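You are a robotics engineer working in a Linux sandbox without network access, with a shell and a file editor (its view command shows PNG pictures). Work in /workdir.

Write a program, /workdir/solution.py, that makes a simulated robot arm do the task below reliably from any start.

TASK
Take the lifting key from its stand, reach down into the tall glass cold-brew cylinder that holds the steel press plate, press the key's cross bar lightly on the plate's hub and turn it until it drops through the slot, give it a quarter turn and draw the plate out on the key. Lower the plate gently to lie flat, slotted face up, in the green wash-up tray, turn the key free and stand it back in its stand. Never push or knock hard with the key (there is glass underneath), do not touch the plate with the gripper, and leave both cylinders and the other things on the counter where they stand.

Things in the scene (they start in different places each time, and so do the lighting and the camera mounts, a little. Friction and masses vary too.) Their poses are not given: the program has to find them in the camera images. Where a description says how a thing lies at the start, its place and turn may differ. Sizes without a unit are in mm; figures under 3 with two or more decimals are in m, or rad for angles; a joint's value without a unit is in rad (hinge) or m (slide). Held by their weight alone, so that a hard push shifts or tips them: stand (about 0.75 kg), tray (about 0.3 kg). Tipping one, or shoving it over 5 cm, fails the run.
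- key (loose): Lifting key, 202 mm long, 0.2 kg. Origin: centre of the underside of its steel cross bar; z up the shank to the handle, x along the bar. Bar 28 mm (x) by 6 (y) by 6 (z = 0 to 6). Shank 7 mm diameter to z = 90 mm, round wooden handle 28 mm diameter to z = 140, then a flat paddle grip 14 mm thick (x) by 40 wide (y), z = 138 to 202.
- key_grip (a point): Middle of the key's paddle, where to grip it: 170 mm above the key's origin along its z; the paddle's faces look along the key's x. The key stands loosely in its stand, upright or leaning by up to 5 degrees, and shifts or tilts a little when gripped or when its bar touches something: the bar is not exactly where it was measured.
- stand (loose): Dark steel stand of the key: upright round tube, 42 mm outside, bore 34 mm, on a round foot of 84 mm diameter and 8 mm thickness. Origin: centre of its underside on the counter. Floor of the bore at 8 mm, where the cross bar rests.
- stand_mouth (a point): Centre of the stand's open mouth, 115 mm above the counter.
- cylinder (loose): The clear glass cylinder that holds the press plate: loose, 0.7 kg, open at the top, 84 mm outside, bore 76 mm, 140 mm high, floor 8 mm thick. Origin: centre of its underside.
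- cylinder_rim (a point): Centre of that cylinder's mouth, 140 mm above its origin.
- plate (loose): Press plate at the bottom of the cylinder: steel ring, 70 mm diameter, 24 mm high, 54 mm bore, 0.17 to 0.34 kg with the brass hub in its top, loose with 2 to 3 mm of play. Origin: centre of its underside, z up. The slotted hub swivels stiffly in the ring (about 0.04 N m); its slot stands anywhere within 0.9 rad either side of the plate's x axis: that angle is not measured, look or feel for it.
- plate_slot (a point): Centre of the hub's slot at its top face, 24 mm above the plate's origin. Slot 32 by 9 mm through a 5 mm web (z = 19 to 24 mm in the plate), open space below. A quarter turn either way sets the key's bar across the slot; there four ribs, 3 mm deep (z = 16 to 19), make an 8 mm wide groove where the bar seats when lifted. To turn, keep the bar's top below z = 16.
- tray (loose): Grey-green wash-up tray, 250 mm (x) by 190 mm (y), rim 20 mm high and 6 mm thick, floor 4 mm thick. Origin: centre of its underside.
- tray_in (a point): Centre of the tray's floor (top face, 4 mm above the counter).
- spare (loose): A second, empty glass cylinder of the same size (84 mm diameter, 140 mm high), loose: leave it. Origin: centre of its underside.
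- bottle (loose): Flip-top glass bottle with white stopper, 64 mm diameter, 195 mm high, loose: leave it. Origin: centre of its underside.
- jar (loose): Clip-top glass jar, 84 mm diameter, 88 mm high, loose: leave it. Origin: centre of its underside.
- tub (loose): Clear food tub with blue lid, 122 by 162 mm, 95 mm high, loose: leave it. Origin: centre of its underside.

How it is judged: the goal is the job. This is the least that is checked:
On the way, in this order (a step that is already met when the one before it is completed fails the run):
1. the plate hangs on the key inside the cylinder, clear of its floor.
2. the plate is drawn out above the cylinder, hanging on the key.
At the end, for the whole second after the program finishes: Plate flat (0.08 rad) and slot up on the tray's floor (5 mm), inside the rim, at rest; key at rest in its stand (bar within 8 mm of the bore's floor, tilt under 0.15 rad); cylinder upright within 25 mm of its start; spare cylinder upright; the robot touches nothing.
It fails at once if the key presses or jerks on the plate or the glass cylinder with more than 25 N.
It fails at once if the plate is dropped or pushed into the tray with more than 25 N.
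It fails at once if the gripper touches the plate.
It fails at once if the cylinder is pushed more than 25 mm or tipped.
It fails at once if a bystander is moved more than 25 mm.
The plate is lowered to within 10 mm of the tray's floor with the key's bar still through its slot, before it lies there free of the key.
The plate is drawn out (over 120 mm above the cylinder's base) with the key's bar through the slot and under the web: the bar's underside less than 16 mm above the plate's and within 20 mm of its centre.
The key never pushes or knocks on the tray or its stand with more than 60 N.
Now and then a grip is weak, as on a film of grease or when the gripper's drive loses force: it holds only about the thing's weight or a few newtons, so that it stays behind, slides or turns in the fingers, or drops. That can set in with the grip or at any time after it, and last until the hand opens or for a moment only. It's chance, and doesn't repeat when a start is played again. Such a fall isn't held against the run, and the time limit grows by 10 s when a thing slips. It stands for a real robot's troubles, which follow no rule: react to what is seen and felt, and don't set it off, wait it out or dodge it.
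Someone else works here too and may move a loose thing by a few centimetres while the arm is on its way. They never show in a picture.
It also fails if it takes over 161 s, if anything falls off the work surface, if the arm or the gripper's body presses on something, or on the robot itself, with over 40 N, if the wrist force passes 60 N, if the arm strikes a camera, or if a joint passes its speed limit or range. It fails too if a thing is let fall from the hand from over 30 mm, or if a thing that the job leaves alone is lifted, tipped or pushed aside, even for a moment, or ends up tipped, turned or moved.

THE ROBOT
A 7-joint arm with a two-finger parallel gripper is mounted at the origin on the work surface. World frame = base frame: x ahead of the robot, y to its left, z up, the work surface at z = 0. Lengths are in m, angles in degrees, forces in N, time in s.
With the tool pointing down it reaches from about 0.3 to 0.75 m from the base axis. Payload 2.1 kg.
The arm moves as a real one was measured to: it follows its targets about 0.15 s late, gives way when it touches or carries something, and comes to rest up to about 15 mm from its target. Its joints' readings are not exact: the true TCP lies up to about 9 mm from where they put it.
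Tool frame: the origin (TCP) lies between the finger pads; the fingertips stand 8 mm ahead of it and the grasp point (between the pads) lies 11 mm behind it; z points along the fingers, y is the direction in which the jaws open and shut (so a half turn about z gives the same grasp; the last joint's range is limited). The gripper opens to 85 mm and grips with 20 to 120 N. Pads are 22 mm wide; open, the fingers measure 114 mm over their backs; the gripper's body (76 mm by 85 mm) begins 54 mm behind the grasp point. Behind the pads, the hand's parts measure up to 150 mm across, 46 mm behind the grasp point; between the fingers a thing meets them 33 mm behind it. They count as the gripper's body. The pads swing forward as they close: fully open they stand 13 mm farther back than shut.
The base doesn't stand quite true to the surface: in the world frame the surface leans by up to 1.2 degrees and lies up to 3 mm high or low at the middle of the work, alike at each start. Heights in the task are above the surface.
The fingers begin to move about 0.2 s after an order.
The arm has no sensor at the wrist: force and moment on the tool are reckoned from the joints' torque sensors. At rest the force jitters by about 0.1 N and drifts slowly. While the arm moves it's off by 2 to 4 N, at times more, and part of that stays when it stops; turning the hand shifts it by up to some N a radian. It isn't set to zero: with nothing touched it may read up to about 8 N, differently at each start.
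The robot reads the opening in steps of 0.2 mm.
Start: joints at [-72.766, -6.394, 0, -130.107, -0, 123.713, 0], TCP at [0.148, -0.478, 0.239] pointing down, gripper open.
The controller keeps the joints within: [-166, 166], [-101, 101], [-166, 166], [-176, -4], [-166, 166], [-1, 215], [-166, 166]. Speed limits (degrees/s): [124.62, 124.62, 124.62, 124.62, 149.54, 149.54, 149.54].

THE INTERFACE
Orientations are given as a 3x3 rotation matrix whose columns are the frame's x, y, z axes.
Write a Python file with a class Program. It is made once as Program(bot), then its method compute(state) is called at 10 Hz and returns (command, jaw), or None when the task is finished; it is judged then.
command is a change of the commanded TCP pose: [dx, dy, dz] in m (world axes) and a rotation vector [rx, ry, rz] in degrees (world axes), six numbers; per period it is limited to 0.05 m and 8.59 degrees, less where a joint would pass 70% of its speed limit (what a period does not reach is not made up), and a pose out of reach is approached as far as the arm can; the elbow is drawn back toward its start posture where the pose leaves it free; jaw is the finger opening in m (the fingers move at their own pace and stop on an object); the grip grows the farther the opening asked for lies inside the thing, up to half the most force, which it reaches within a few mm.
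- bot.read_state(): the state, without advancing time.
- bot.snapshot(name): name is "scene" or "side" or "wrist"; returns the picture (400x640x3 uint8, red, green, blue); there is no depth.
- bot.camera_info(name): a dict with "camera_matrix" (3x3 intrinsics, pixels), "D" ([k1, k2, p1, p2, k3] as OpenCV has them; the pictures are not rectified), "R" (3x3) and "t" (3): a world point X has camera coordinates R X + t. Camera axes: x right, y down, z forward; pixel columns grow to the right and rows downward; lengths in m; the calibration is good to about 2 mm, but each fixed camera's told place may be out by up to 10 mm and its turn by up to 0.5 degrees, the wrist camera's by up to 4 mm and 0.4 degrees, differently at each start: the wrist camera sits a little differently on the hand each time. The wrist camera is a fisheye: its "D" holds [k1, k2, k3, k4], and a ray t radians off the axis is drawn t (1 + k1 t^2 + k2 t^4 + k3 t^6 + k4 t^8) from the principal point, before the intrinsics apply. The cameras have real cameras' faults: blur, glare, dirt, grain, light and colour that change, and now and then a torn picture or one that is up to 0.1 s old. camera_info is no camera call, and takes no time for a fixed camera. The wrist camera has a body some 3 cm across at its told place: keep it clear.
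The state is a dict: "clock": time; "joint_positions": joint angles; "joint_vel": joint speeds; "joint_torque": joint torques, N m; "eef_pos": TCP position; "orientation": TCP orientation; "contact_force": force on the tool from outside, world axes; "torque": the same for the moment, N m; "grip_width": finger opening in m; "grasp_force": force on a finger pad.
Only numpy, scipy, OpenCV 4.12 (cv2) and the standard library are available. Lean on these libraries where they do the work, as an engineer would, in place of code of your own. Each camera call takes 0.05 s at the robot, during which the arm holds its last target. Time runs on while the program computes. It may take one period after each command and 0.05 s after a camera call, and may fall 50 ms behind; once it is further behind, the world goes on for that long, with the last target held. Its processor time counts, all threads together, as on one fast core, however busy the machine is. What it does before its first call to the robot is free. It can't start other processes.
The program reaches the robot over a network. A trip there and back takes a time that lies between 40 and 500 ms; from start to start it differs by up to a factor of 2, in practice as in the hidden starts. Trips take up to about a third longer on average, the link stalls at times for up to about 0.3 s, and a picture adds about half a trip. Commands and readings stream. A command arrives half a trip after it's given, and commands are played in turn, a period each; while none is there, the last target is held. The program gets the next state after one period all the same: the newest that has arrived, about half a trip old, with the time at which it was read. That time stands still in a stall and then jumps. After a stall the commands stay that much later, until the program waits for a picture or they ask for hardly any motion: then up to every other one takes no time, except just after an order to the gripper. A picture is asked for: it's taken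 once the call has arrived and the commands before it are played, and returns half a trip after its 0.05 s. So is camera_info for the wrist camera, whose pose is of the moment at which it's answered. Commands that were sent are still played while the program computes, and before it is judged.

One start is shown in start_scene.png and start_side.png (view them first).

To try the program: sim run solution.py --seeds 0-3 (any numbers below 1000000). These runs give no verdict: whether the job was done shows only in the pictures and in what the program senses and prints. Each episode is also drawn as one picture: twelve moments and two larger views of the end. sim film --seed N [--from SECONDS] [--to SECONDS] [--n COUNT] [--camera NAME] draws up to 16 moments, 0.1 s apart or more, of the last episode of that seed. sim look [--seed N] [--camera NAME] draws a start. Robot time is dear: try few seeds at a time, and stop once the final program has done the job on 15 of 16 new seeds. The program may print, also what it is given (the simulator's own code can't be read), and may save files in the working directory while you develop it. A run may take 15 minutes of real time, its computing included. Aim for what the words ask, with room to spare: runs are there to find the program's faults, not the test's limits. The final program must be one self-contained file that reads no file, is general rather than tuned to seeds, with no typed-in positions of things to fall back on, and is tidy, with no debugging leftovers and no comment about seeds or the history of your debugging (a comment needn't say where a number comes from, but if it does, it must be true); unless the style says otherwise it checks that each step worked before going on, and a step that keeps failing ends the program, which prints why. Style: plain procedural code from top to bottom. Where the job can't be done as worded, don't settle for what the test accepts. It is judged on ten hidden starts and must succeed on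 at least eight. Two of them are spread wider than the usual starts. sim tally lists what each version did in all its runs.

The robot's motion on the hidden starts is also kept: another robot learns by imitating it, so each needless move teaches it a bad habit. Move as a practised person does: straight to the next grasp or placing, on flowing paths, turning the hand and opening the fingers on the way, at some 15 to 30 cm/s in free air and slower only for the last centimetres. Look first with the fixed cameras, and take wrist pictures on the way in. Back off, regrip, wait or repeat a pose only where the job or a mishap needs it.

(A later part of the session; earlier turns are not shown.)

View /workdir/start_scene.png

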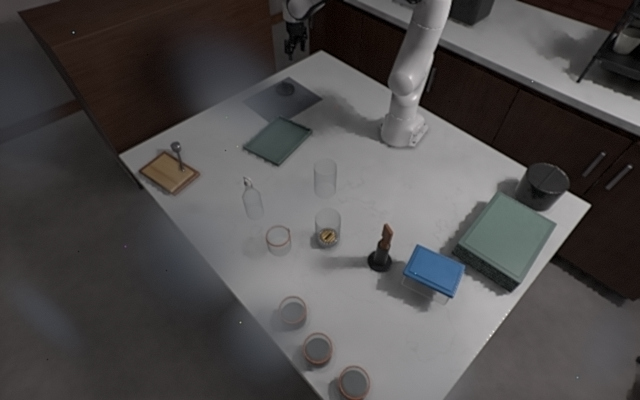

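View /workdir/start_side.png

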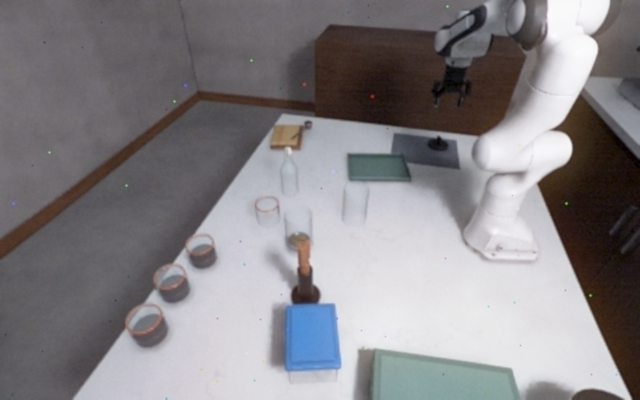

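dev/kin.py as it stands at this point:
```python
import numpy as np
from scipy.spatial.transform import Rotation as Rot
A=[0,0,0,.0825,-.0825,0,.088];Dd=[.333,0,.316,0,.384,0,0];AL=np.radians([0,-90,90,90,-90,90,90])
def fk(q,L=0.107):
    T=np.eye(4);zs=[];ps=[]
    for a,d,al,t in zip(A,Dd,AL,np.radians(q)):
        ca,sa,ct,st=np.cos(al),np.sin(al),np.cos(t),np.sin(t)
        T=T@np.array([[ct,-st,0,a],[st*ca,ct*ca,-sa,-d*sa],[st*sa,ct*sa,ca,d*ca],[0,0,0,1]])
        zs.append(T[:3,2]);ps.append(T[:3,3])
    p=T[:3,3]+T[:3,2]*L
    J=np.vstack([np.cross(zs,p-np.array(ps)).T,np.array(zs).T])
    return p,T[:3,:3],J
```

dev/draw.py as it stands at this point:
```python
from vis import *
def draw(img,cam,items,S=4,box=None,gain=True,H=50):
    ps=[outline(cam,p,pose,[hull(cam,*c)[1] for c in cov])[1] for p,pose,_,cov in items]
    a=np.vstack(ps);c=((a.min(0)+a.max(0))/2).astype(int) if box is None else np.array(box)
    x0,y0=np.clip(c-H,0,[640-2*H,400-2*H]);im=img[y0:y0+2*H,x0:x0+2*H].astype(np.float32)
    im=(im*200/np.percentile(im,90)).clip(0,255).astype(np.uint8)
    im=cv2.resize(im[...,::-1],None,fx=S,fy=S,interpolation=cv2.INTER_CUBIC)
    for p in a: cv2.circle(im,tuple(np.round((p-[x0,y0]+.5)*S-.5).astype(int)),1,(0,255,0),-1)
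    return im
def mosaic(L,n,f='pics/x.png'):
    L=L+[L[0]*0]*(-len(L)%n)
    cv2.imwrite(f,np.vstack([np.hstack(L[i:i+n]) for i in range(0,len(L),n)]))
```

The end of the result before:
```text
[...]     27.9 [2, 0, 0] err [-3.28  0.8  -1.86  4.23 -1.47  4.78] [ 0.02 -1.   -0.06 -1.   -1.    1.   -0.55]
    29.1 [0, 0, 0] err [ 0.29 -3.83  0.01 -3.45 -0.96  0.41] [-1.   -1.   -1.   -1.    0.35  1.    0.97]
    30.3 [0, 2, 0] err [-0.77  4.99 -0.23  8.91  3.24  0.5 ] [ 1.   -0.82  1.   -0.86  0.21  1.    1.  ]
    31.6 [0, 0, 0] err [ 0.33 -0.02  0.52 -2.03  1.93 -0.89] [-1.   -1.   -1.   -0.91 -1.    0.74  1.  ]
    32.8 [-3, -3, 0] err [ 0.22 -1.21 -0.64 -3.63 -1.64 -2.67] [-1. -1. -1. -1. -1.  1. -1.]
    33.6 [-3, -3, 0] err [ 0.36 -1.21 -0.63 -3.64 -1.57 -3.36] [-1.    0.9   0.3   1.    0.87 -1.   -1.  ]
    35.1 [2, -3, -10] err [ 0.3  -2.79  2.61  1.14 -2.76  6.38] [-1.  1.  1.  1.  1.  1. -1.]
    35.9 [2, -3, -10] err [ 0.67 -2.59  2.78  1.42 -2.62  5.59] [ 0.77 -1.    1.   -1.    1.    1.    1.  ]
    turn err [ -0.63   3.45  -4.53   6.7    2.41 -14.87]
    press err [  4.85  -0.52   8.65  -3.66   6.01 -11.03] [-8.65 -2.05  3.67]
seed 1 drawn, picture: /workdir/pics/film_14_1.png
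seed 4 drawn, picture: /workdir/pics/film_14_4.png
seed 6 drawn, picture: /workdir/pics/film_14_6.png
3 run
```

```bash
cd /workdir; cat > dev/fit.py <<'E'
import pickle,numpy as np
from kin import *
np.set_printoptions(precision=2,suppress=True,linewidth=220)
L=.2724
log,pics,_=pickle.load(open('data/r_6439.pkl','rb'))
Kq=np.diag([40,30,50,25,35,25,10.]);Kx=np.diag([400,400,400,15,15,15.])
p0=None
for i,(s,r,aim,held,sent) in enumerate(log):
    if 22<s['clock']<28:
        J=fk(s['joint_positions'],L)[2];sent=log[i-3][4]
        e=np.r_[sent[:3,3]-s['eef_pos'],Rot.from_matrix(sent[:3,:3]@s['orientation'].T).as_rotvec()]
        if p0 is None:p0=s['eef_pos'];q0=s['joint_positions']
        dq=np.linalg.pinv(J)@e
        print(round(s['clock'],2),(sent[:3,3]-p0)*1000,(s['eef_pos']-p0)*1000,s['joint_positions']-q0,(J.T@Kx@J+Kq)@dq)
E
python3 dev/fit.py
cat > dev/b.py <<'E'
import pickle,glob,sys
from draw import *
L=[]
for f in sys.argv[1:]:
    log,pics,_=pickle.load(open(f,'rb'))
    P=[p for p in pics if p[0]=='pic' and p[1]=='wrist']
    for k in (2,3,4,5,7,8):
        im=P[k][2][135:305,235:345].astype(np.float32);im=(im*200/np.percentile(im,90)).clip(0,255).astype(np.uint8)
        L.append(cv2.resize(im[...,::-1],None,fx=3,fy=3,interpolation=cv2.INTER_CUBIC))
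mosaic(L,6)
E
python3 dev/b.py data/r_6439.pkl data/r_6442.pkl data/r_6440.pkl
```

View /workdir/pics/x.png

```text
22.07 [4.14 3.53 2.49] [0. 0. 0.] [0. 0. 0. 0. 0. 0. 0.] [ 0.36 -1.22  0.36  1.67 -0.56  1.51 -0.4 ]
22.18 [4.14 3.53 2.49] [ 0. -0.  0.] [-0. -0. -0. -0.  0.  0. -0.] [ 0.36 -1.22  0.36  1.67 -0.56  1.51 -0.4 ]
22.27 [4.14 3.53 2.49] [ 0.01 -0.01 -0.  ] [ 0.01  0.   -0.01  0.    0.    0.   -0.  ] [ 0.36 -1.22  0.37  1.67 -0.56  1.51 -0.4 ]
22.38 [4.14 3.53 2.49] [ 0.04 -0.05 -0.01] [ 0.09 -0.   -0.09 -0.    0.   -0.   -0.01] [ 0.38 -1.22  0.38  1.67 -0.55  1.51 -0.4 ]
22.48 [4.58 4.49 5.11] [ 0.07 -0.09 -0.02] [ 0.19  0.   -0.2   0.    0.    0.   -0.01] [ 0.63 -1.34  0.6   2.68 -0.78  0.74 -0.46]
22.55 [4.9  5.87 7.96] [ 0.08 -0.11 -0.02] [ 0.27 -0.   -0.28  0.    0.    0.   -0.02] [ 0.98 -1.52  0.94  3.78 -0.93 -0.02 -0.55]
22.67 [ 5.2   6.87 10.28] [ 0.1  -0.13 -0.04] [ 0.4   0.   -0.41  0.   -0.    0.   -0.02] [ 1.22 -1.64  1.17  4.67 -1.01 -0.67 -0.61]
22.77 [ 5.2   6.87 10.28] [ 0.08 -0.04  0.  ] [ 0.52 -0.   -0.52  0.01  0.    0.   -0.04] [ 1.19 -1.63  1.14  4.65 -1.   -0.68 -0.6 ]
22.88 [ 5.2   6.87 10.28] [0.68 1.73 1.7 ] [ 0.69  0.   -0.59  0.22  0.    0.   -0.1 ] [ 0.88 -1.11  0.81  3.93 -1.03 -0.97 -0.55]
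22.97 [ 5.2   6.87 10.28] [1.71 4.51 5.01] [ 0.89  0.05 -0.63  0.75  0.   -0.25 -0.16] [ 0.43 -0.19  0.34  2.62 -1.08 -1.32 -0.49]
23.07 [ 5.2   6.87 10.28] [1.99 6.45 8.21] [ 1.08  0.24 -0.7   1.57  0.   -1.11 -0.21] [ 0.03  0.46 -0.08  1.51 -1.13 -1.16 -0.44]
23.18 [ 5.2   6.87 10.28] [2.51 7.08 8.85] [ 1.21  0.48 -0.81  2.04  0.   -1.56 -0.27] [-0.03  0.46 -0.15  1.11 -1.12 -1.01 -0.41]
23.25 [ 5.2   6.87 10.28] [2.8  6.85 8.06] [ 1.26  0.62 -0.89  2.14  0.   -1.64 -0.31] [ 0.07  0.18 -0.05  1.23 -1.08 -0.93 -0.4 ]
23.38 [ 5.2   6.87 10.28] [3.12 6.52 6.93] [ 1.35  0.78 -1.03  2.19  0.   -1.65 -0.37] [ 0.19 -0.19  0.07  1.44 -1.03 -0.86 -0.39]
23.47 [ 5.2   6.87 10.28] [3.15 6.58 6.91] [ 1.43  0.79 -1.1   2.22  0.   -1.67 -0.37] [ 0.17 -0.2   0.06  1.42 -1.03 -0.86 -0.39]
23.57 [ 5.2   6.87 10.28] [3.15 6.76 7.15] [ 1.53  0.79 -1.19  2.25  0.   -1.7  -0.37] [ 0.13 -0.14  0.02  1.34 -1.02 -0.86 -0.39]
23.68 [ 5.2   6.87 10.28] [3.16 6.79 7.24] [ 1.63  0.79 -1.28  2.27  0.   -1.71 -0.37] [ 0.12 -0.12  0.01  1.32 -1.01 -0.86 -0.39]
23.77 [4.74 4.21 8.54] [3.19 6.74 7.23] [ 1.69  0.79 -1.35  2.27  0.   -1.72 -0.38] [-0.33 -0.41 -0.46  0.16 -1.2  -0.04 -0.39]
23.88 [4.41 1.04 6.5 ] [3.24 6.66 7.22] [ 1.77  0.79 -1.44  2.27  0.   -1.72 -0.38] [-0.95 -0.63 -1.07 -1.13 -1.28  0.78 -0.4 ]
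23.96 [ 3.97 -1.67  4.59] [3.26 6.63 7.22] [ 1.84  0.79 -1.5   2.27  0.   -1.72 -0.39] [-1.46 -0.79 -1.58 -2.3  -1.37  1.49 -0.39]
24.07 [ 4.01 -3.02  3.41] [3.31 6.57 7.21] [ 1.92  0.79 -1.59  2.27  0.   -1.72 -0.39] [-1.73 -0.56 -1.86 -2.78 -1.45  1.5  -0.4 ]
24.16 [ 3.95 -3.92  2.55] [3.49 5.93 6.9 ] [ 1.96  0.79 -1.69  2.23  0.   -1.72 -0.42] [-1.73 -0.48 -1.86 -3.01 -1.47  1.57 -0.4 ]
24.27 [ 3.95 -3.92  2.55] [3.07 2.48 3.61] [ 1.96  0.79 -1.93  1.79 -0.   -1.57 -0.54] [-1.07 -1.42 -1.18 -1.71 -1.3   1.98 -0.41]
24.38 [ 3.95 -3.92  2.55] [ 3.63 -0.5  -1.09] [ 1.96  0.69 -2.19  0.86  0.   -0.5  -0.7 ] [-0.33 -2.43 -0.42 -0.28 -1.1   1.77 -0.41]
24.48 [ 3.95 -3.92  2.55] [ 3.48 -2.41 -3.52] [ 1.96  0.49 -2.33  0.16  0.    0.23 -0.79] [ 0.05 -2.88 -0.03  0.64 -1.    1.63 -0.41]
24.57 [ 3.95 -3.92  2.55] [ 3.06 -3.42 -3.95] [ 1.96  0.24 -2.38 -0.3  -0.    0.62 -0.82] [ 0.19 -2.83  0.12  1.03 -0.96  1.53 -0.41]
24.68 [ 3.95 -3.92  2.55] [ 2.7  -3.73 -3.26] [ 1.96  0.02 -2.38 -0.52  0.    0.76 -0.82] [ 0.19 -2.55  0.12  1.05 -0.96  1.46 -0.4 ]
24.77 [ 3.95 -3.92  2.55] [ 2.54 -3.82 -2.65] [ 1.97 -0.1  -2.38 -0.6   0.    0.8  -0.82] [ 0.18 -2.33  0.11  0.99 -0.96  1.42 -0.4 ]
24.88 [ 3.95 -3.92  2.55] [ 2.48 -3.83 -2.6 ] [ 1.98 -0.13 -2.39 -0.64 -0.    0.83 -0.82] [ 0.17 -2.3   0.1   1.   -0.96  1.41 -0.4 ]
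24.95 [ 3.95 -3.92  2.55] [ 2.45 -3.86 -2.71] [ 2.   -0.13 -2.41 -0.66  0.    0.85 -0.82] [ 0.17 -2.33  0.1   1.03 -0.96  1.4  -0.4 ]
25.07 [ 3.95 -3.92  2.55] [ 2.45 -3.92 -2.82] [ 2.04 -0.13 -2.46 -0.67 -0.    0.87 -0.82] [ 0.18 -2.35  0.11  1.07 -0.95  1.4  -0.41]
25.17 [ 3.66 -0.55  4.31] [ 2.47 -3.92 -2.82] [ 2.07 -0.13 -2.49 -0.68  0.    0.88 -0.82] [ 0.93 -2.09  0.81  2.18 -0.89  0.55 -0.23]
25.28 [3.26 3.15 6.33] [ 2.48 -3.92 -2.82] [ 2.12 -0.13 -2.53 -0.68  0.    0.88 -0.82] [ 1.76 -1.89  1.59  3.39 -0.8  -0.3  -0.06]
25.33 [2.86 6.53 8.24] [ 2.48 -3.92 -2.82] [ 2.13 -0.13 -2.55 -0.68  0.    0.88 -0.82] [ 2.53 -1.75  2.32  4.49 -0.71 -1.05  0.09]
25.48 [2.5  7.61 9.16] [ 2.42 -3.84 -2.82] [ 2.19 -0.13 -2.59 -0.68  0.    0.88 -0.82] [ 2.79 -1.94  2.59  4.8  -0.64 -1.09  0.09]
25.57 [2.5  7.61 9.16] [ 1.84 -2.34 -2.29] [ 2.34 -0.13 -2.59 -0.61  0.    0.88 -0.82] [ 2.34 -1.78  2.13  4.58 -0.72 -1.18  0.13]
25.66 [2.5  7.61 9.16] [1.62 0.98 0.08] [ 2.61 -0.13 -2.59 -0.29  0.    0.8  -0.82] [ 1.55 -1.08  1.3   3.64 -0.85 -1.5   0.2 ]
25.77 [2.5  7.61 9.16] [-0.01  5.22  5.14] [ 3.05 -0.06 -2.59  0.66  0.   -0.34 -0.79] [ 0.29  0.07 -0.    2.15 -1.05 -1.28  0.29]
25.88 [2.5  7.61 9.16] [-0.6   7.57  7.77] [ 3.26  0.12 -2.59  1.38 -0.   -1.13 -0.74] [-0.34  0.58 -0.65  1.25 -1.16 -1.09  0.32]
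25.98 [2.5  7.61 9.16] [-0.41  7.97  7.58] [ 3.29  0.33 -2.6   1.67  0.   -1.41 -0.74] [-0.39  0.39 -0.71  1.14 -1.17 -0.96  0.32]
26.07 [2.5  7.61 9.16] [-0.09  7.65  6.35] [ 3.29  0.5  -2.65  1.75  0.   -1.44 -0.74] [-0.26 -0.02 -0.57  1.36 -1.14 -0.87  0.31]
26.14 [2.5  7.61 9.16] [0.07 7.53 5.83] [ 3.29  0.58 -2.67  1.77  0.   -1.44 -0.74] [-0.2  -0.19 -0.52  1.45 -1.13 -0.84  0.3 ]
26.28 [2.5  7.61 9.16] [0.23 7.58 5.85] [ 3.29  0.61 -2.67  1.82 -0.   -1.47 -0.74] [-0.18 -0.19 -0.49  1.4  -1.12 -0.84  0.3 ]
26.38 [2.5  7.61 9.16] [0.3  7.63 6.04] [ 3.29  0.61 -2.68  1.85  0.   -1.49 -0.74] [-0.18 -0.14 -0.49  1.34 -1.12 -0.85  0.3 ]
26.47 [2.5  7.61 9.16] [0.33 7.61 6.09] [ 3.29  0.61 -2.68  1.86  0.   -1.51 -0.74] [-0.17 -0.13 -0.48  1.33 -1.12 -0.85  0.3 ]
26.57 [2.28 4.79 7.41] [0.34 7.56 6.08] [ 3.3   0.61 -2.69  1.86  0.   -1.51 -0.74] [-0.86 -0.42 -1.12  0.19 -0.88  0.    0.35]
26.68 [2.06 1.72 5.36] [0.35 7.54 6.08] [ 3.33  0.61 -2.73  1.86  0.   -1.51 -0.74] [-1.66 -0.65 -1.84 -1.07 -0.55  0.86  0.42]
26.78 [ 1.86 -1.06  3.44] [0.35 7.54 6.08] [ 3.37  0.61 -2.76  1.86  0.   -1.51 -0.74] [-2.4  -0.81 -2.51 -2.22 -0.22  1.6   0.49]
26.88 [ 1.87 -1.89  2.55] [0.43 7.44 6.07] [ 3.39  0.61 -2.8   1.86  0.   -1.51 -0.74] [-2.64 -0.63 -2.72 -2.56 -0.02  1.64  0.54]
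26.98 [ 1.87 -1.89  2.55] [1.1  5.9  5.54] [ 3.4   0.61 -2.96  1.79  0.   -1.51 -0.74] [-2.18 -0.79 -2.23 -2.33  0.08  1.73  0.5 ]
27.08 [ 1.87 -1.89  2.55] [1.7  1.53 2.18] [ 3.4   0.61 -3.32  1.32  0.   -1.29 -0.74] [-1.1  -1.72 -1.1  -1.06  0.33  2.07  0.4 ]
27.18 [ 1.87 -1.89  2.55] [ 3.03 -1.65 -1.82] [ 3.4   0.53 -3.65  0.53 -0.   -0.3  -0.74] [-0.14 -2.56 -0.11  0.11  0.54  1.82  0.32]
27.27 [ 1.87 -1.89  2.55] [ 3.43 -4.05 -4.45] [ 3.39  0.34 -3.86 -0.21  0.    0.5  -0.74] [ 0.47 -3.05  0.53  1.05  0.67  1.63  0.26]
27.34 [ 1.87 -1.89  2.55] [ 3.26 -4.55 -4.58] [ 3.4   0.19 -3.89 -0.46  0.    0.73 -0.74] [ 0.55 -2.99  0.61  1.22  0.69  1.55  0.25]
27.47 [ 1.87 -1.89  2.55] [ 3.1  -4.68 -3.17] [ 3.4  -0.06 -3.89 -0.62  0.    0.83 -0.74] [ 0.55 -2.49  0.61  1.03  0.69  1.43  0.25]
27.57 [ 1.87 -1.89  2.55] [ 3.   -4.76 -2.41] [ 3.4  -0.18 -3.89 -0.67  0.    0.83 -0.74] [ 0.55 -2.24  0.61  0.92  0.69  1.4   0.25]
27.67 [ 1.87 -1.89  2.55] [ 2.93 -4.83 -2.47] [ 3.4  -0.2  -3.89 -0.71  0.    0.85 -0.74] [ 0.55 -2.25  0.61  0.96  0.69  1.4   0.25]
27.77 [ 1.87 -1.89  2.55] [ 2.83 -4.9  -2.7 ] [ 3.4  -0.2  -3.89 -0.74 -0.    0.88 -0.74] [ 0.55 -2.31  0.61  1.04  0.69  1.41  0.25]
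27.86 [ 1.87 -1.89  2.55] [ 2.81 -4.91 -2.78] [ 3.4  -0.2  -3.89 -0.75  0.    0.9  -0.74] [ 0.55 -2.33  0.61  1.06  0.69  1.41  0.25]
27.96 [1.67 1.32 4.06] [ 2.84 -4.89 -2.76] [ 3.4  -0.2  -3.89 -0.75  0.    0.9  -0.74] [ 1.24 -2.01  1.32  2.11  0.92  0.57  0.28]
```

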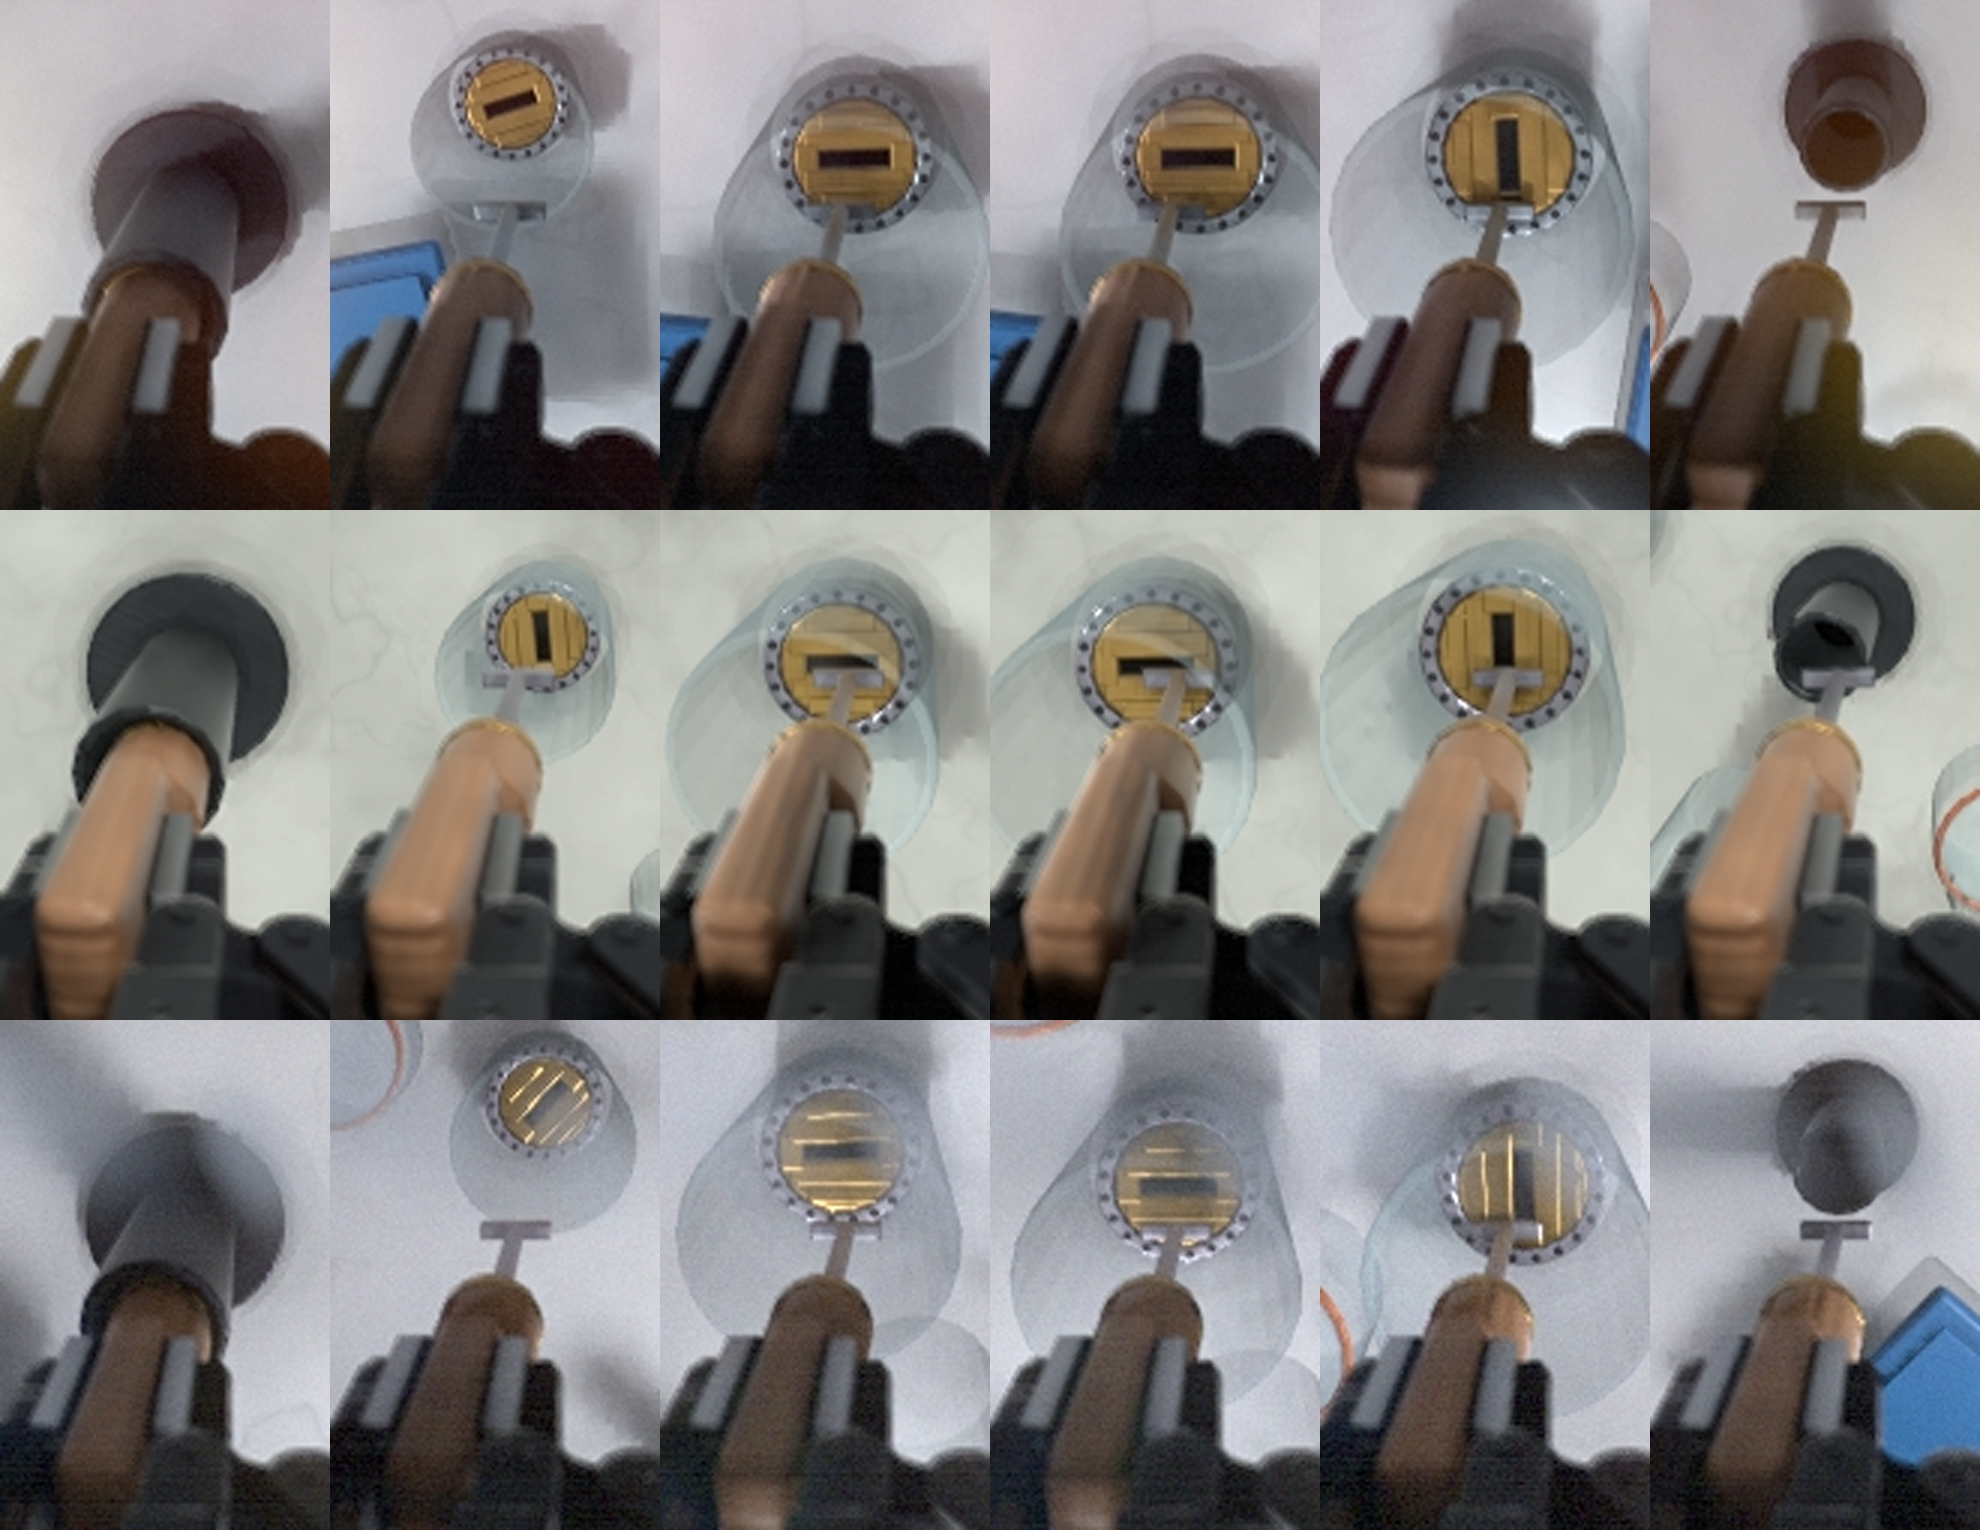

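```bash
cd /workdir; cat > dev/fit.py <<'E'
import pickle,glob,numpy as np
from kin import *
from scipy.optimize import least_squares
np.set_printoptions(precision=3,suppress=True,linewidth=220)
L=.2724
q0=np.array([-72.766, -6.394, 0, -130.107, -0, 123.713, 0])
rows=[]
for f in glob.glob('data/p1_*')+glob.glob('data/r_*'):
    log=pickle.load(open(f,'rb'))[0]
    p0,R0,_=fk(q0,L);dp=p0-log[0][0]['eef_pos'];dR=log[0][0]['orientation'].T@R0
    if 'p1' in f: C=[(l[1]+dp,l[2]@dR) for l in log];load=[0]*len(log)
    else: C=[(l[4][:3,3]+dp,l[4][:3,:3]@dR) for l in log];load=[l[0]['grip_width']<.02 for l in log]
    for i in range(8,len(log)-1):
        s=log[i][0]
        if np.linalg.norm(C[i-1][0]-C[i-6][0])>.0005 or np.abs(C[i-1][1]-C[i-6][1]).max()>.003 or s['clock']>37: continue
        v=s['joint_vel']
        if np.abs(v[[1,3,5]]).max()>1.5:continue
        J=fk(s['joint_positions'],L)[2];p,R=C[i-3]
        e=np.r_[p-s['eef_pos'],Rot.from_matrix(R@s['orientation'].T).as_rotvec()]
        rows.append((np.linalg.pinv(J)@e,J[:3].T@e[:3],J[3:].T@e[3:],v,J[2]*load[i],J))
dq,tv,tw,v,ld=[np.array([r[k] for r in rows]) for k in range(5)]
for j in (1,3,5,6,4):
    m=np.abs(v[:,j])>.08
    A=np.c_[-tv[m,j],-tw[m,j],np.sign(v[m,j]),np.ones(m.sum()),ld[m,j],np.radians(v[m,j])]
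    x=least_squares(lambda x:np.degrees(A@x-dq[m,j]),np.zeros(6),loss='soft_l1',f_scale=.05,x_scale='jac').x
    print(j+1,m.sum(),(v[m,j]>0).sum(),'kx/kq,kr/kq',x[:2],'f,b deg',np.degrees(x[2:4]),'load',x[4],'damp',x[5],'res',np.percentile(np.abs(np.degrees(A@x-dq[m,j])),[50,90]))
E
python3 dev/fit.py
```

```text
2 86 39 kx/kq,kr/kq [-7.29   0.037] f,b deg [0.656 0.36 ] load -0.016757929624096807 damp 0.2338000533861275 res [0.095 0.49 ]
4 136 66 kx/kq,kr/kq [-7.564  0.935] f,b deg [ 0.241 -0.31 ] load -0.014114427530661978 damp 0.20723440067085042 res [0.164 0.46 ]
6 87 68 kx/kq,kr/kq [ 4.218 -0.833] f,b deg [ 0.701 -0.125] load -0.03313890344786875 damp 0.09775938564762258 res [0.057 0.157]
7 60 31 kx/kq,kr/kq [0.    0.307] f,b deg [ 1.034 -0.304] load -1.3567477920767866e-15 damp 0.17846199165790905 res [0.18  0.629]
5 30 23 kx/kq,kr/kq [-12.102  -0.06 ] f,b deg [0.473 0.057] load 0.04096152983441752 damp 0.008452449474081683 res [0.029 0.486]
```

```bash
cd /workdir; sed -i '/^for j in (1,3,5,6,4)/,$d' dev/fit.py; cat >> dev/fit.py <<'E'
for j in (1,3,5):
    m=np.abs(v[:,j])>.08
    A=np.c_[-dq[m,j],-tw[m,j],np.sign(v[m,j]),np.ones(m.sum()),ld[m,j],np.radians(v[m,j])]
    y=750*tv[m,j]
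    x=least_squares(lambda x:A@x-y,np.zeros(6),loss='soft_l1',f_scale=.05,x_scale='jac').x
    print(j+1,m.sum(),'kq,kr,f,b,load,damp',x,'res',np.percentile(np.abs(A@x-y),[50,90]))
    B=np.c_[dq[m][:,[1,3,5]],-np.sign(v[m,j]),np.ones(m.sum()),ld[m,j],np.radians(v[m,j])]
    y=np.sign(v[m,j]);A=np.c_[np.degrees(dq[m][:,[1,3,5]]),np.ones(m.sum()),ld[m,j],v[m,j]]
    x=least_squares(lambda x:A@x-y,np.zeros(6),loss='soft_l1',f_scale=.05,x_scale='jac').x
    print('    free',x,np.percentile(np.abs(A@x-y),[50,90]))
    for kx,kr in ((400,15),(750,15)):
      T=kx*tv[:,j]+kr*tw[:,j]+[0,30,0,25,0,25][j]*dq[:,j]
      for l in (0,1):
        print('      ',kx,l,[np.percentile(T[(v[:,j]*s>.08)&((ld[:,1]!=0)==l)],[15,50,85]) for s in (1,-1) if ((v[:,j]*s>.08)&((ld[:,1]!=0)==l)).any()])
E
python3 dev/fit.py
```

```text
2 86 kq,kr,f,b,load,damp [-23.754  -4.13    0.027  -0.937   2.089  -4.564] res [0.116 0.387]
    free [ 0.865  0.121  0.034  0.189 -0.262 -0.081] [0.053 0.861]
       400 0 [array([-0.28 , -0.096, -0.031]), array([-1.494, -1.438, -1.341])]
       400 1 [array([-0.934, -0.437, -0.268]), array([-2.931, -2.738, -1.075])]
       750 0 [array([-0.582, -0.385, -0.344]), array([-2.221, -2.12 , -1.921])]
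       750 1 [array([-1.711, -1.281, -1.046]), array([-4.478, -4.109, -1.692])]
4 136 kq,kr,f,b,load,damp [-12.925 -57.935   0.657   0.743   1.942  16.414] res [0.092 0.408]
    free [-0.509  1.34   0.321 -0.163 -0.344  0.171] [0.187 0.693]
       400 0 [array([1.132, 1.729, 1.916]), array([-0.642, -0.451,  0.437])]
       400 1 [array([1.359, 1.46 , 2.595]), array([0.947, 1.01 , 1.403])]
       750 0 [array([1.894, 2.771, 3.107]), array([-0.803, -0.542,  0.835])]
       750 1 [array([2.179, 2.301, 4.31 ]), array([1.968, 2.034, 2.615])]
6 87 kq,kr,f,b,load,damp [ 38.201 -37.375   0.366   0.646  -4.427  12.542] res [0.052 0.278]
    free [-0.067  0.325  0.777  0.139 -1.056 -0.047] [0.066 0.171]
       400 0 [array([1.277, 1.326, 1.476])]
       400 1 [array([1.397, 1.525, 1.781]), array([-0.874, -0.856, -0.59 ])]
       750 0 [array([1.737, 1.779, 1.948])]
       750 1 [array([1.654, 1.777, 2.236]), array([-0.634, -0.613, -0.286])]
```

```bash
cd /workdir; cat > dev/fit2.py <<'E'
import pickle,glob,numpy as np
from kin import *
np.set_printoptions(precision=2,suppress=True,linewidth=220,sign=' ',floatmode='fixed')
L=.2724
q0=np.array([-72.766, -6.394, 0, -130.107, -0, 123.713, 0])
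for f in ['data/p1_3290.pkl','data/r_6439.pkl','data/r_6442.pkl']:
    log=pickle.load(open(f,'rb'))[0];print(f)
    p0,R0,_=fk(q0,L);dp=p0-log[0][0]['eef_pos'];dR=log[0][0]['orientation'].T@R0
    if 'p1' in f: C=[(l[1]+dp,l[2]@dR) for l in log]
    else: C=[(l[4][:3,3]+dp,l[4][:3,:3]@dR) for l in log]
    last=log[0][0]['joint_positions']
    for i in range(8,len(log)-1):
        s=log[i][0]
        if np.linalg.norm(C[i-1][0]-C[i-3][0])>.00001 or np.linalg.norm(C[i][0]-C[i-1][0])<.00001:continue
        J=fk(s['joint_positions'],L)[2];p,R=C[i-1]
        e=np.r_[p-s['eef_pos'],Rot.from_matrix(R@s['orientation'].T).as_rotvec()]
        q=s['joint_positions'];k=[1,3,5]
        print(round(s['clock'],1),q[k].round(0),'moved',(q-last)[k],'late',(q-log[i-5][0]['joint_positions'])[k],'dq',np.degrees(np.linalg.pinv(J)@e)[k],'e',e[:3]*1000,s['contact_force']);last=q
E
python3 dev/fit2.py
```

```text
data/p1_3290.pkl
6.1 [ 18.00 -92.00 110.00] moved [ 24.49  38.39 -13.89] late [13.89 15.94 -2.81] dq [ 3.79  5.75 -3.94] e [ 11.09   3.70   1.27] [ 2.55 -1.55 -2.33]
12.5 [ 22.00 -91.00 112.00] moved [ 4.38  0.38  2.68] late [ 0.00  0.00 -0.00] dq [-0.39 -0.39  1.06] e [ 2.90  2.15  3.21] [ 4.78  2.07 -0.42]
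15.9 [  -4.00 -126.00  120.00] moved [-26.32 -34.72   7.83] late [ -9.39 -11.61   2.69] dq [-2.15 -2.55  2.43] e [-3.73  2.79  2.42] [ 1.62 -1.38 -0.26]
19.1 [  -3.00 -131.00  127.00] moved [ 0.79 -5.29  6.98] late [ 0.61 -0.28  1.02] dq [-0.06 -0.29  1.36] e [ 3.91  3.53  0.26] [ 0.27 -2.20 -0.03]
22.7 [  -2.00 -131.00  128.00] moved [ 0.83  0.95  0.33] late [ 0.52  0.55 -0.00] dq [ 0.72  0.68  0.73] e [ 6.72  3.64 -0.14] [ 0.79 -0.28  0.16]
24.9 [  -2.00 -130.00  128.00] moved [ 0.24  0.28 -0.00] late [ 0.08  0.09 -0.00] dq [ 0.72  0.68  0.68] e [ 6.40  4.11 -0.15] [ 0.67 -0.92 -0.19]
27.1 [  -2.00 -129.00  128.00] moved [ 0.00  0.84  0.00] late [ 0.00  0.23 -0.00] dq [-0.06  0.53 -0.78] e [ 0.02  2.74  3.37] [-0.05  0.56 -0.68]
29.3 [  -2.00 -130.00  128.00] moved [-0.41 -0.63  0.00] late [-0.41 -0.47  0.00] dq [-1.26 -0.77 -0.47] e [-5.84  1.81  4.56] [ 0.70  0.08 -0.98]
31.5 [  -3.00 -130.00  128.00] moved [-0.24 -0.29 -0.00] late [-0.07 -0.08 -0.00] dq [-1.26 -0.77 -0.42] e [-5.35  0.34  4.61] [ 0.43  0.64 -2.83]
data/r_6439.pkl
7.6 [  11.00 -108.00  119.00] moved [17.68 22.32 -4.21] late [12.26 13.18 -2.14] dq [ 0.67  1.43 -1.84] e [ 0.35 -0.85  2.08] [ 1.62  6.01 -0.37]
14.1 [  14.00 -116.00  131.00] moved [ 2.43 -7.68 11.51] late [ 0.00  0.00  0.03] dq [-0.22 -0.27  1.10] e [ 2.99  2.32  2.02] [-2.63  7.52  1.22]
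18.9 [   1.00 -108.00  108.00] moved [-13.04   7.85 -22.69] late [-0.19 -0.46  0.13] dq [-1.35 -1.23  1.52] e [-1.87  2.83  5.21] [-4.47  6.82 -2.04]
22.2 [   7.00 -117.00  125.00] moved [ 6.59 -9.66 16.25] late [ 1.09 -1.17  2.47] dq [-0.25 -0.14  1.17] e [ 4.33  2.70  3.13] [-3.96  5.40 -2.67]
23.5 [   8.00 -115.00  123.00] moved [ 0.79  2.22 -1.67] late [ 0.74  1.46 -1.41] dq [ 0.64  1.71 -2.05] e [ 2.24 -0.54  4.01] [-4.93  7.37 -1.14]
24.9 [   7.00 -118.00  125.00] moved [-0.92 -2.86  2.50] late [-0.82 -1.50  1.33] dq [-1.36 -1.31  1.58] e [ 1.66 -0.92  5.79] [-5.00  7.68 -2.36]
26.3 [   8.00 -116.00  123.00] moved [ 0.74  2.46 -2.30] late [ 0.67  1.16 -1.13] dq [ 0.62  1.68 -2.02] e [ 2.46 -0.80  3.95] [-4.71  6.61 -3.50]
27.7 [   7.00 -118.00  125.00] moved [-0.80 -2.53  2.32] late [-0.73 -1.23  1.15] dq [-1.36 -1.31  1.59] e [-0.86  2.10  5.66] [-5.05  5.63 -4.39]
29.1 [   8.00 -116.00  123.00] moved [ 0.79  2.50 -2.27] late [ 0.71  1.31 -1.25] dq [ 0.64  1.69 -2.03] e [-1.51  3.84  3.83] [-4.47  6.36 -4.76]
30.5 [   6.00 -119.00  126.00] moved [-1.68 -3.69  2.52] late [-1.39 -2.07  1.39] dq [-1.33 -1.28  1.60] e [-0.27  1.76  5.64] [-5.01  8.31 -3.44]
31.9 [   7.00 -116.00  123.00] moved [ 1.06  2.84 -2.29] late [ 0.90  1.38 -1.15] dq [ 0.61  1.66 -2.03] e [ 2.23 -0.76  3.96] [-7.11  5.96 -2.55]
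33.7 [   7.00 -119.00  127.00] moved [ 0.01 -3.03  3.59] late [ 0.00 -0.68  0.87] dq [-0.21 -0.26  1.36] e [ 6.33  0.12  2.18] [-6.96  5.89 -2.52]
35.4 [   9.00 -116.00  124.00] moved [ 1.58  3.62 -2.63] late [ 0.07  0.09 -0.10] dq [ 0.60  1.62 -1.98] e [ 2.13 -0.61  3.68] [-5.29  6.06 -1.92]
39.8 [   7.00 -119.00  127.00] moved [-1.35 -3.37  2.44] late [-0.06 -0.14  0.21] dq [-1.42 -1.31  1.77] e [ 0.48  2.15  6.58] [ 2.01  5.74 -1.60]
42.2 [   9.00 -118.00  127.00] moved [ 1.38  1.04  0.18] late [ 0.30  0.34  0.07] dq [ 1.24  0.82  1.46] e [ 5.35  9.59 -3.87] [ 1.78  3.90  4.03]
data/r_6442.pkl
8.2 [ 23.00 -91.00 113.00] moved [ 29.42  39.29 -10.33] late [23.72 28.82 -7.53] dq [ 0.87  1.77 -1.92] e [ 0.21  0.79  1.82] [ 4.16 -1.30 -1.45]
14.5 [ 26.00 -97.00 124.00] moved [ 3.01 -6.47 10.53] late [ 0.01 -0.05  0.40] dq [-0.06 -0.19  0.97] e [ 3.48 -0.25  0.76] [-2.14  0.27  2.38]
19.4 [  -9.00 -119.00  110.00] moved [-35.25 -21.72 -14.37] late [-12.80 -15.88   4.55] dq [-1.25 -1.04  1.72] e [ 1.60  5.11  5.01] [-0.98 -2.69 -3.04]
24.8 [  -2.00 -130.00  128.00] moved [  7.41 -10.52  18.03] late [ 0.89 -0.76  1.71] dq [-0.17 -0.20  1.58] e [ 6.04  2.62  2.32] [-3.69  3.48 -1.94]
26.0 [  -2.00 -130.00  128.00] moved [ 0.00  0.12  0.20] late [-0.00  0.12  0.17] dq [-0.57 -0.09  1.06] e [ 6.00 -2.89  6.11] [-1.86  4.20 -1.97]
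27.3 [  -1.00 -127.00  126.00] moved [ 0.97  2.06 -1.58] late [ 0.94  1.67 -1.58] dq [ 0.48  1.47 -1.73] e [ 2.36 -3.91  4.41] [-2.41  6.45 -1.37]
28.7 [  -2.00 -131.00  129.00] moved [-1.59 -3.60  2.69] late [-1.19 -1.57  1.12] dq [-1.46 -1.24  1.79] e [ 2.30 -1.69  6.21] [-1.63  2.03 -2.36]
30.3 [  -1.00 -128.00  126.00] moved [ 1.22  3.10 -2.48] late [ 0.97  1.28 -1.03] dq [ 0.42  1.40 -1.70] e [ 1.75 -0.13  4.48] [-2.10  3.61 -3.91]
31.7 [  -2.00 -131.00  129.00] moved [-1.24 -3.09  2.47] late [-1.21 -2.28  2.09] dq [-1.47 -1.30  1.84] e [ 1.82  0.89  6.00] [-2.62  2.87 -3.44]
33.0 [  -2.00 -129.00  126.00] moved [-0.00  2.04 -2.39] late [-0.00  1.50 -2.23] dq [ 0.15  1.06 -1.49] e [ 0.46  1.55  4.60] [-3.33  3.55 -2.24]
34.5 [  -2.00 -132.00  129.00] moved [ 0.00 -2.61  2.78] late [-0.00 -1.84  2.50] dq [-1.22 -0.99  1.67] e [ 3.09 -1.18  5.82] [-2.26  4.87 -2.58]
35.9 [  -0.00 -128.00  128.00] moved [ 2.26  3.33 -1.53] late [ 2.11  2.75 -1.53] dq [ 0.38  1.39 -1.73] e [ 1.80 -0.51  4.67] [-3.96  4.56 -3.15]
37.6 [  -1.00 -131.00  130.00] moved [-1.23 -3.20  2.64] late [-0.08 -0.09  0.08] dq [-1.47 -1.23  1.75] e [ 2.36 -2.72  6.43] [-1.20  4.83 -5.19]
42.4 [  -0.00 -129.00  128.00] moved [ 0.98  2.85 -2.30] late [ 0.09  0.20 -0.12] dq [ 0.55  1.48 -1.77] e [ 2.09 -1.84  3.75] [-1.59 -2.39 -4.10]
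45.3 [  -0.00 -132.00  132.00] moved [ 0.06 -3.15  3.87] late [ 0.00 -0.11  0.37] dq [ 0.31 -1.30  2.85] e [ 2.25 -0.37 -8.14] [-3.73  0.54  8.63]
```

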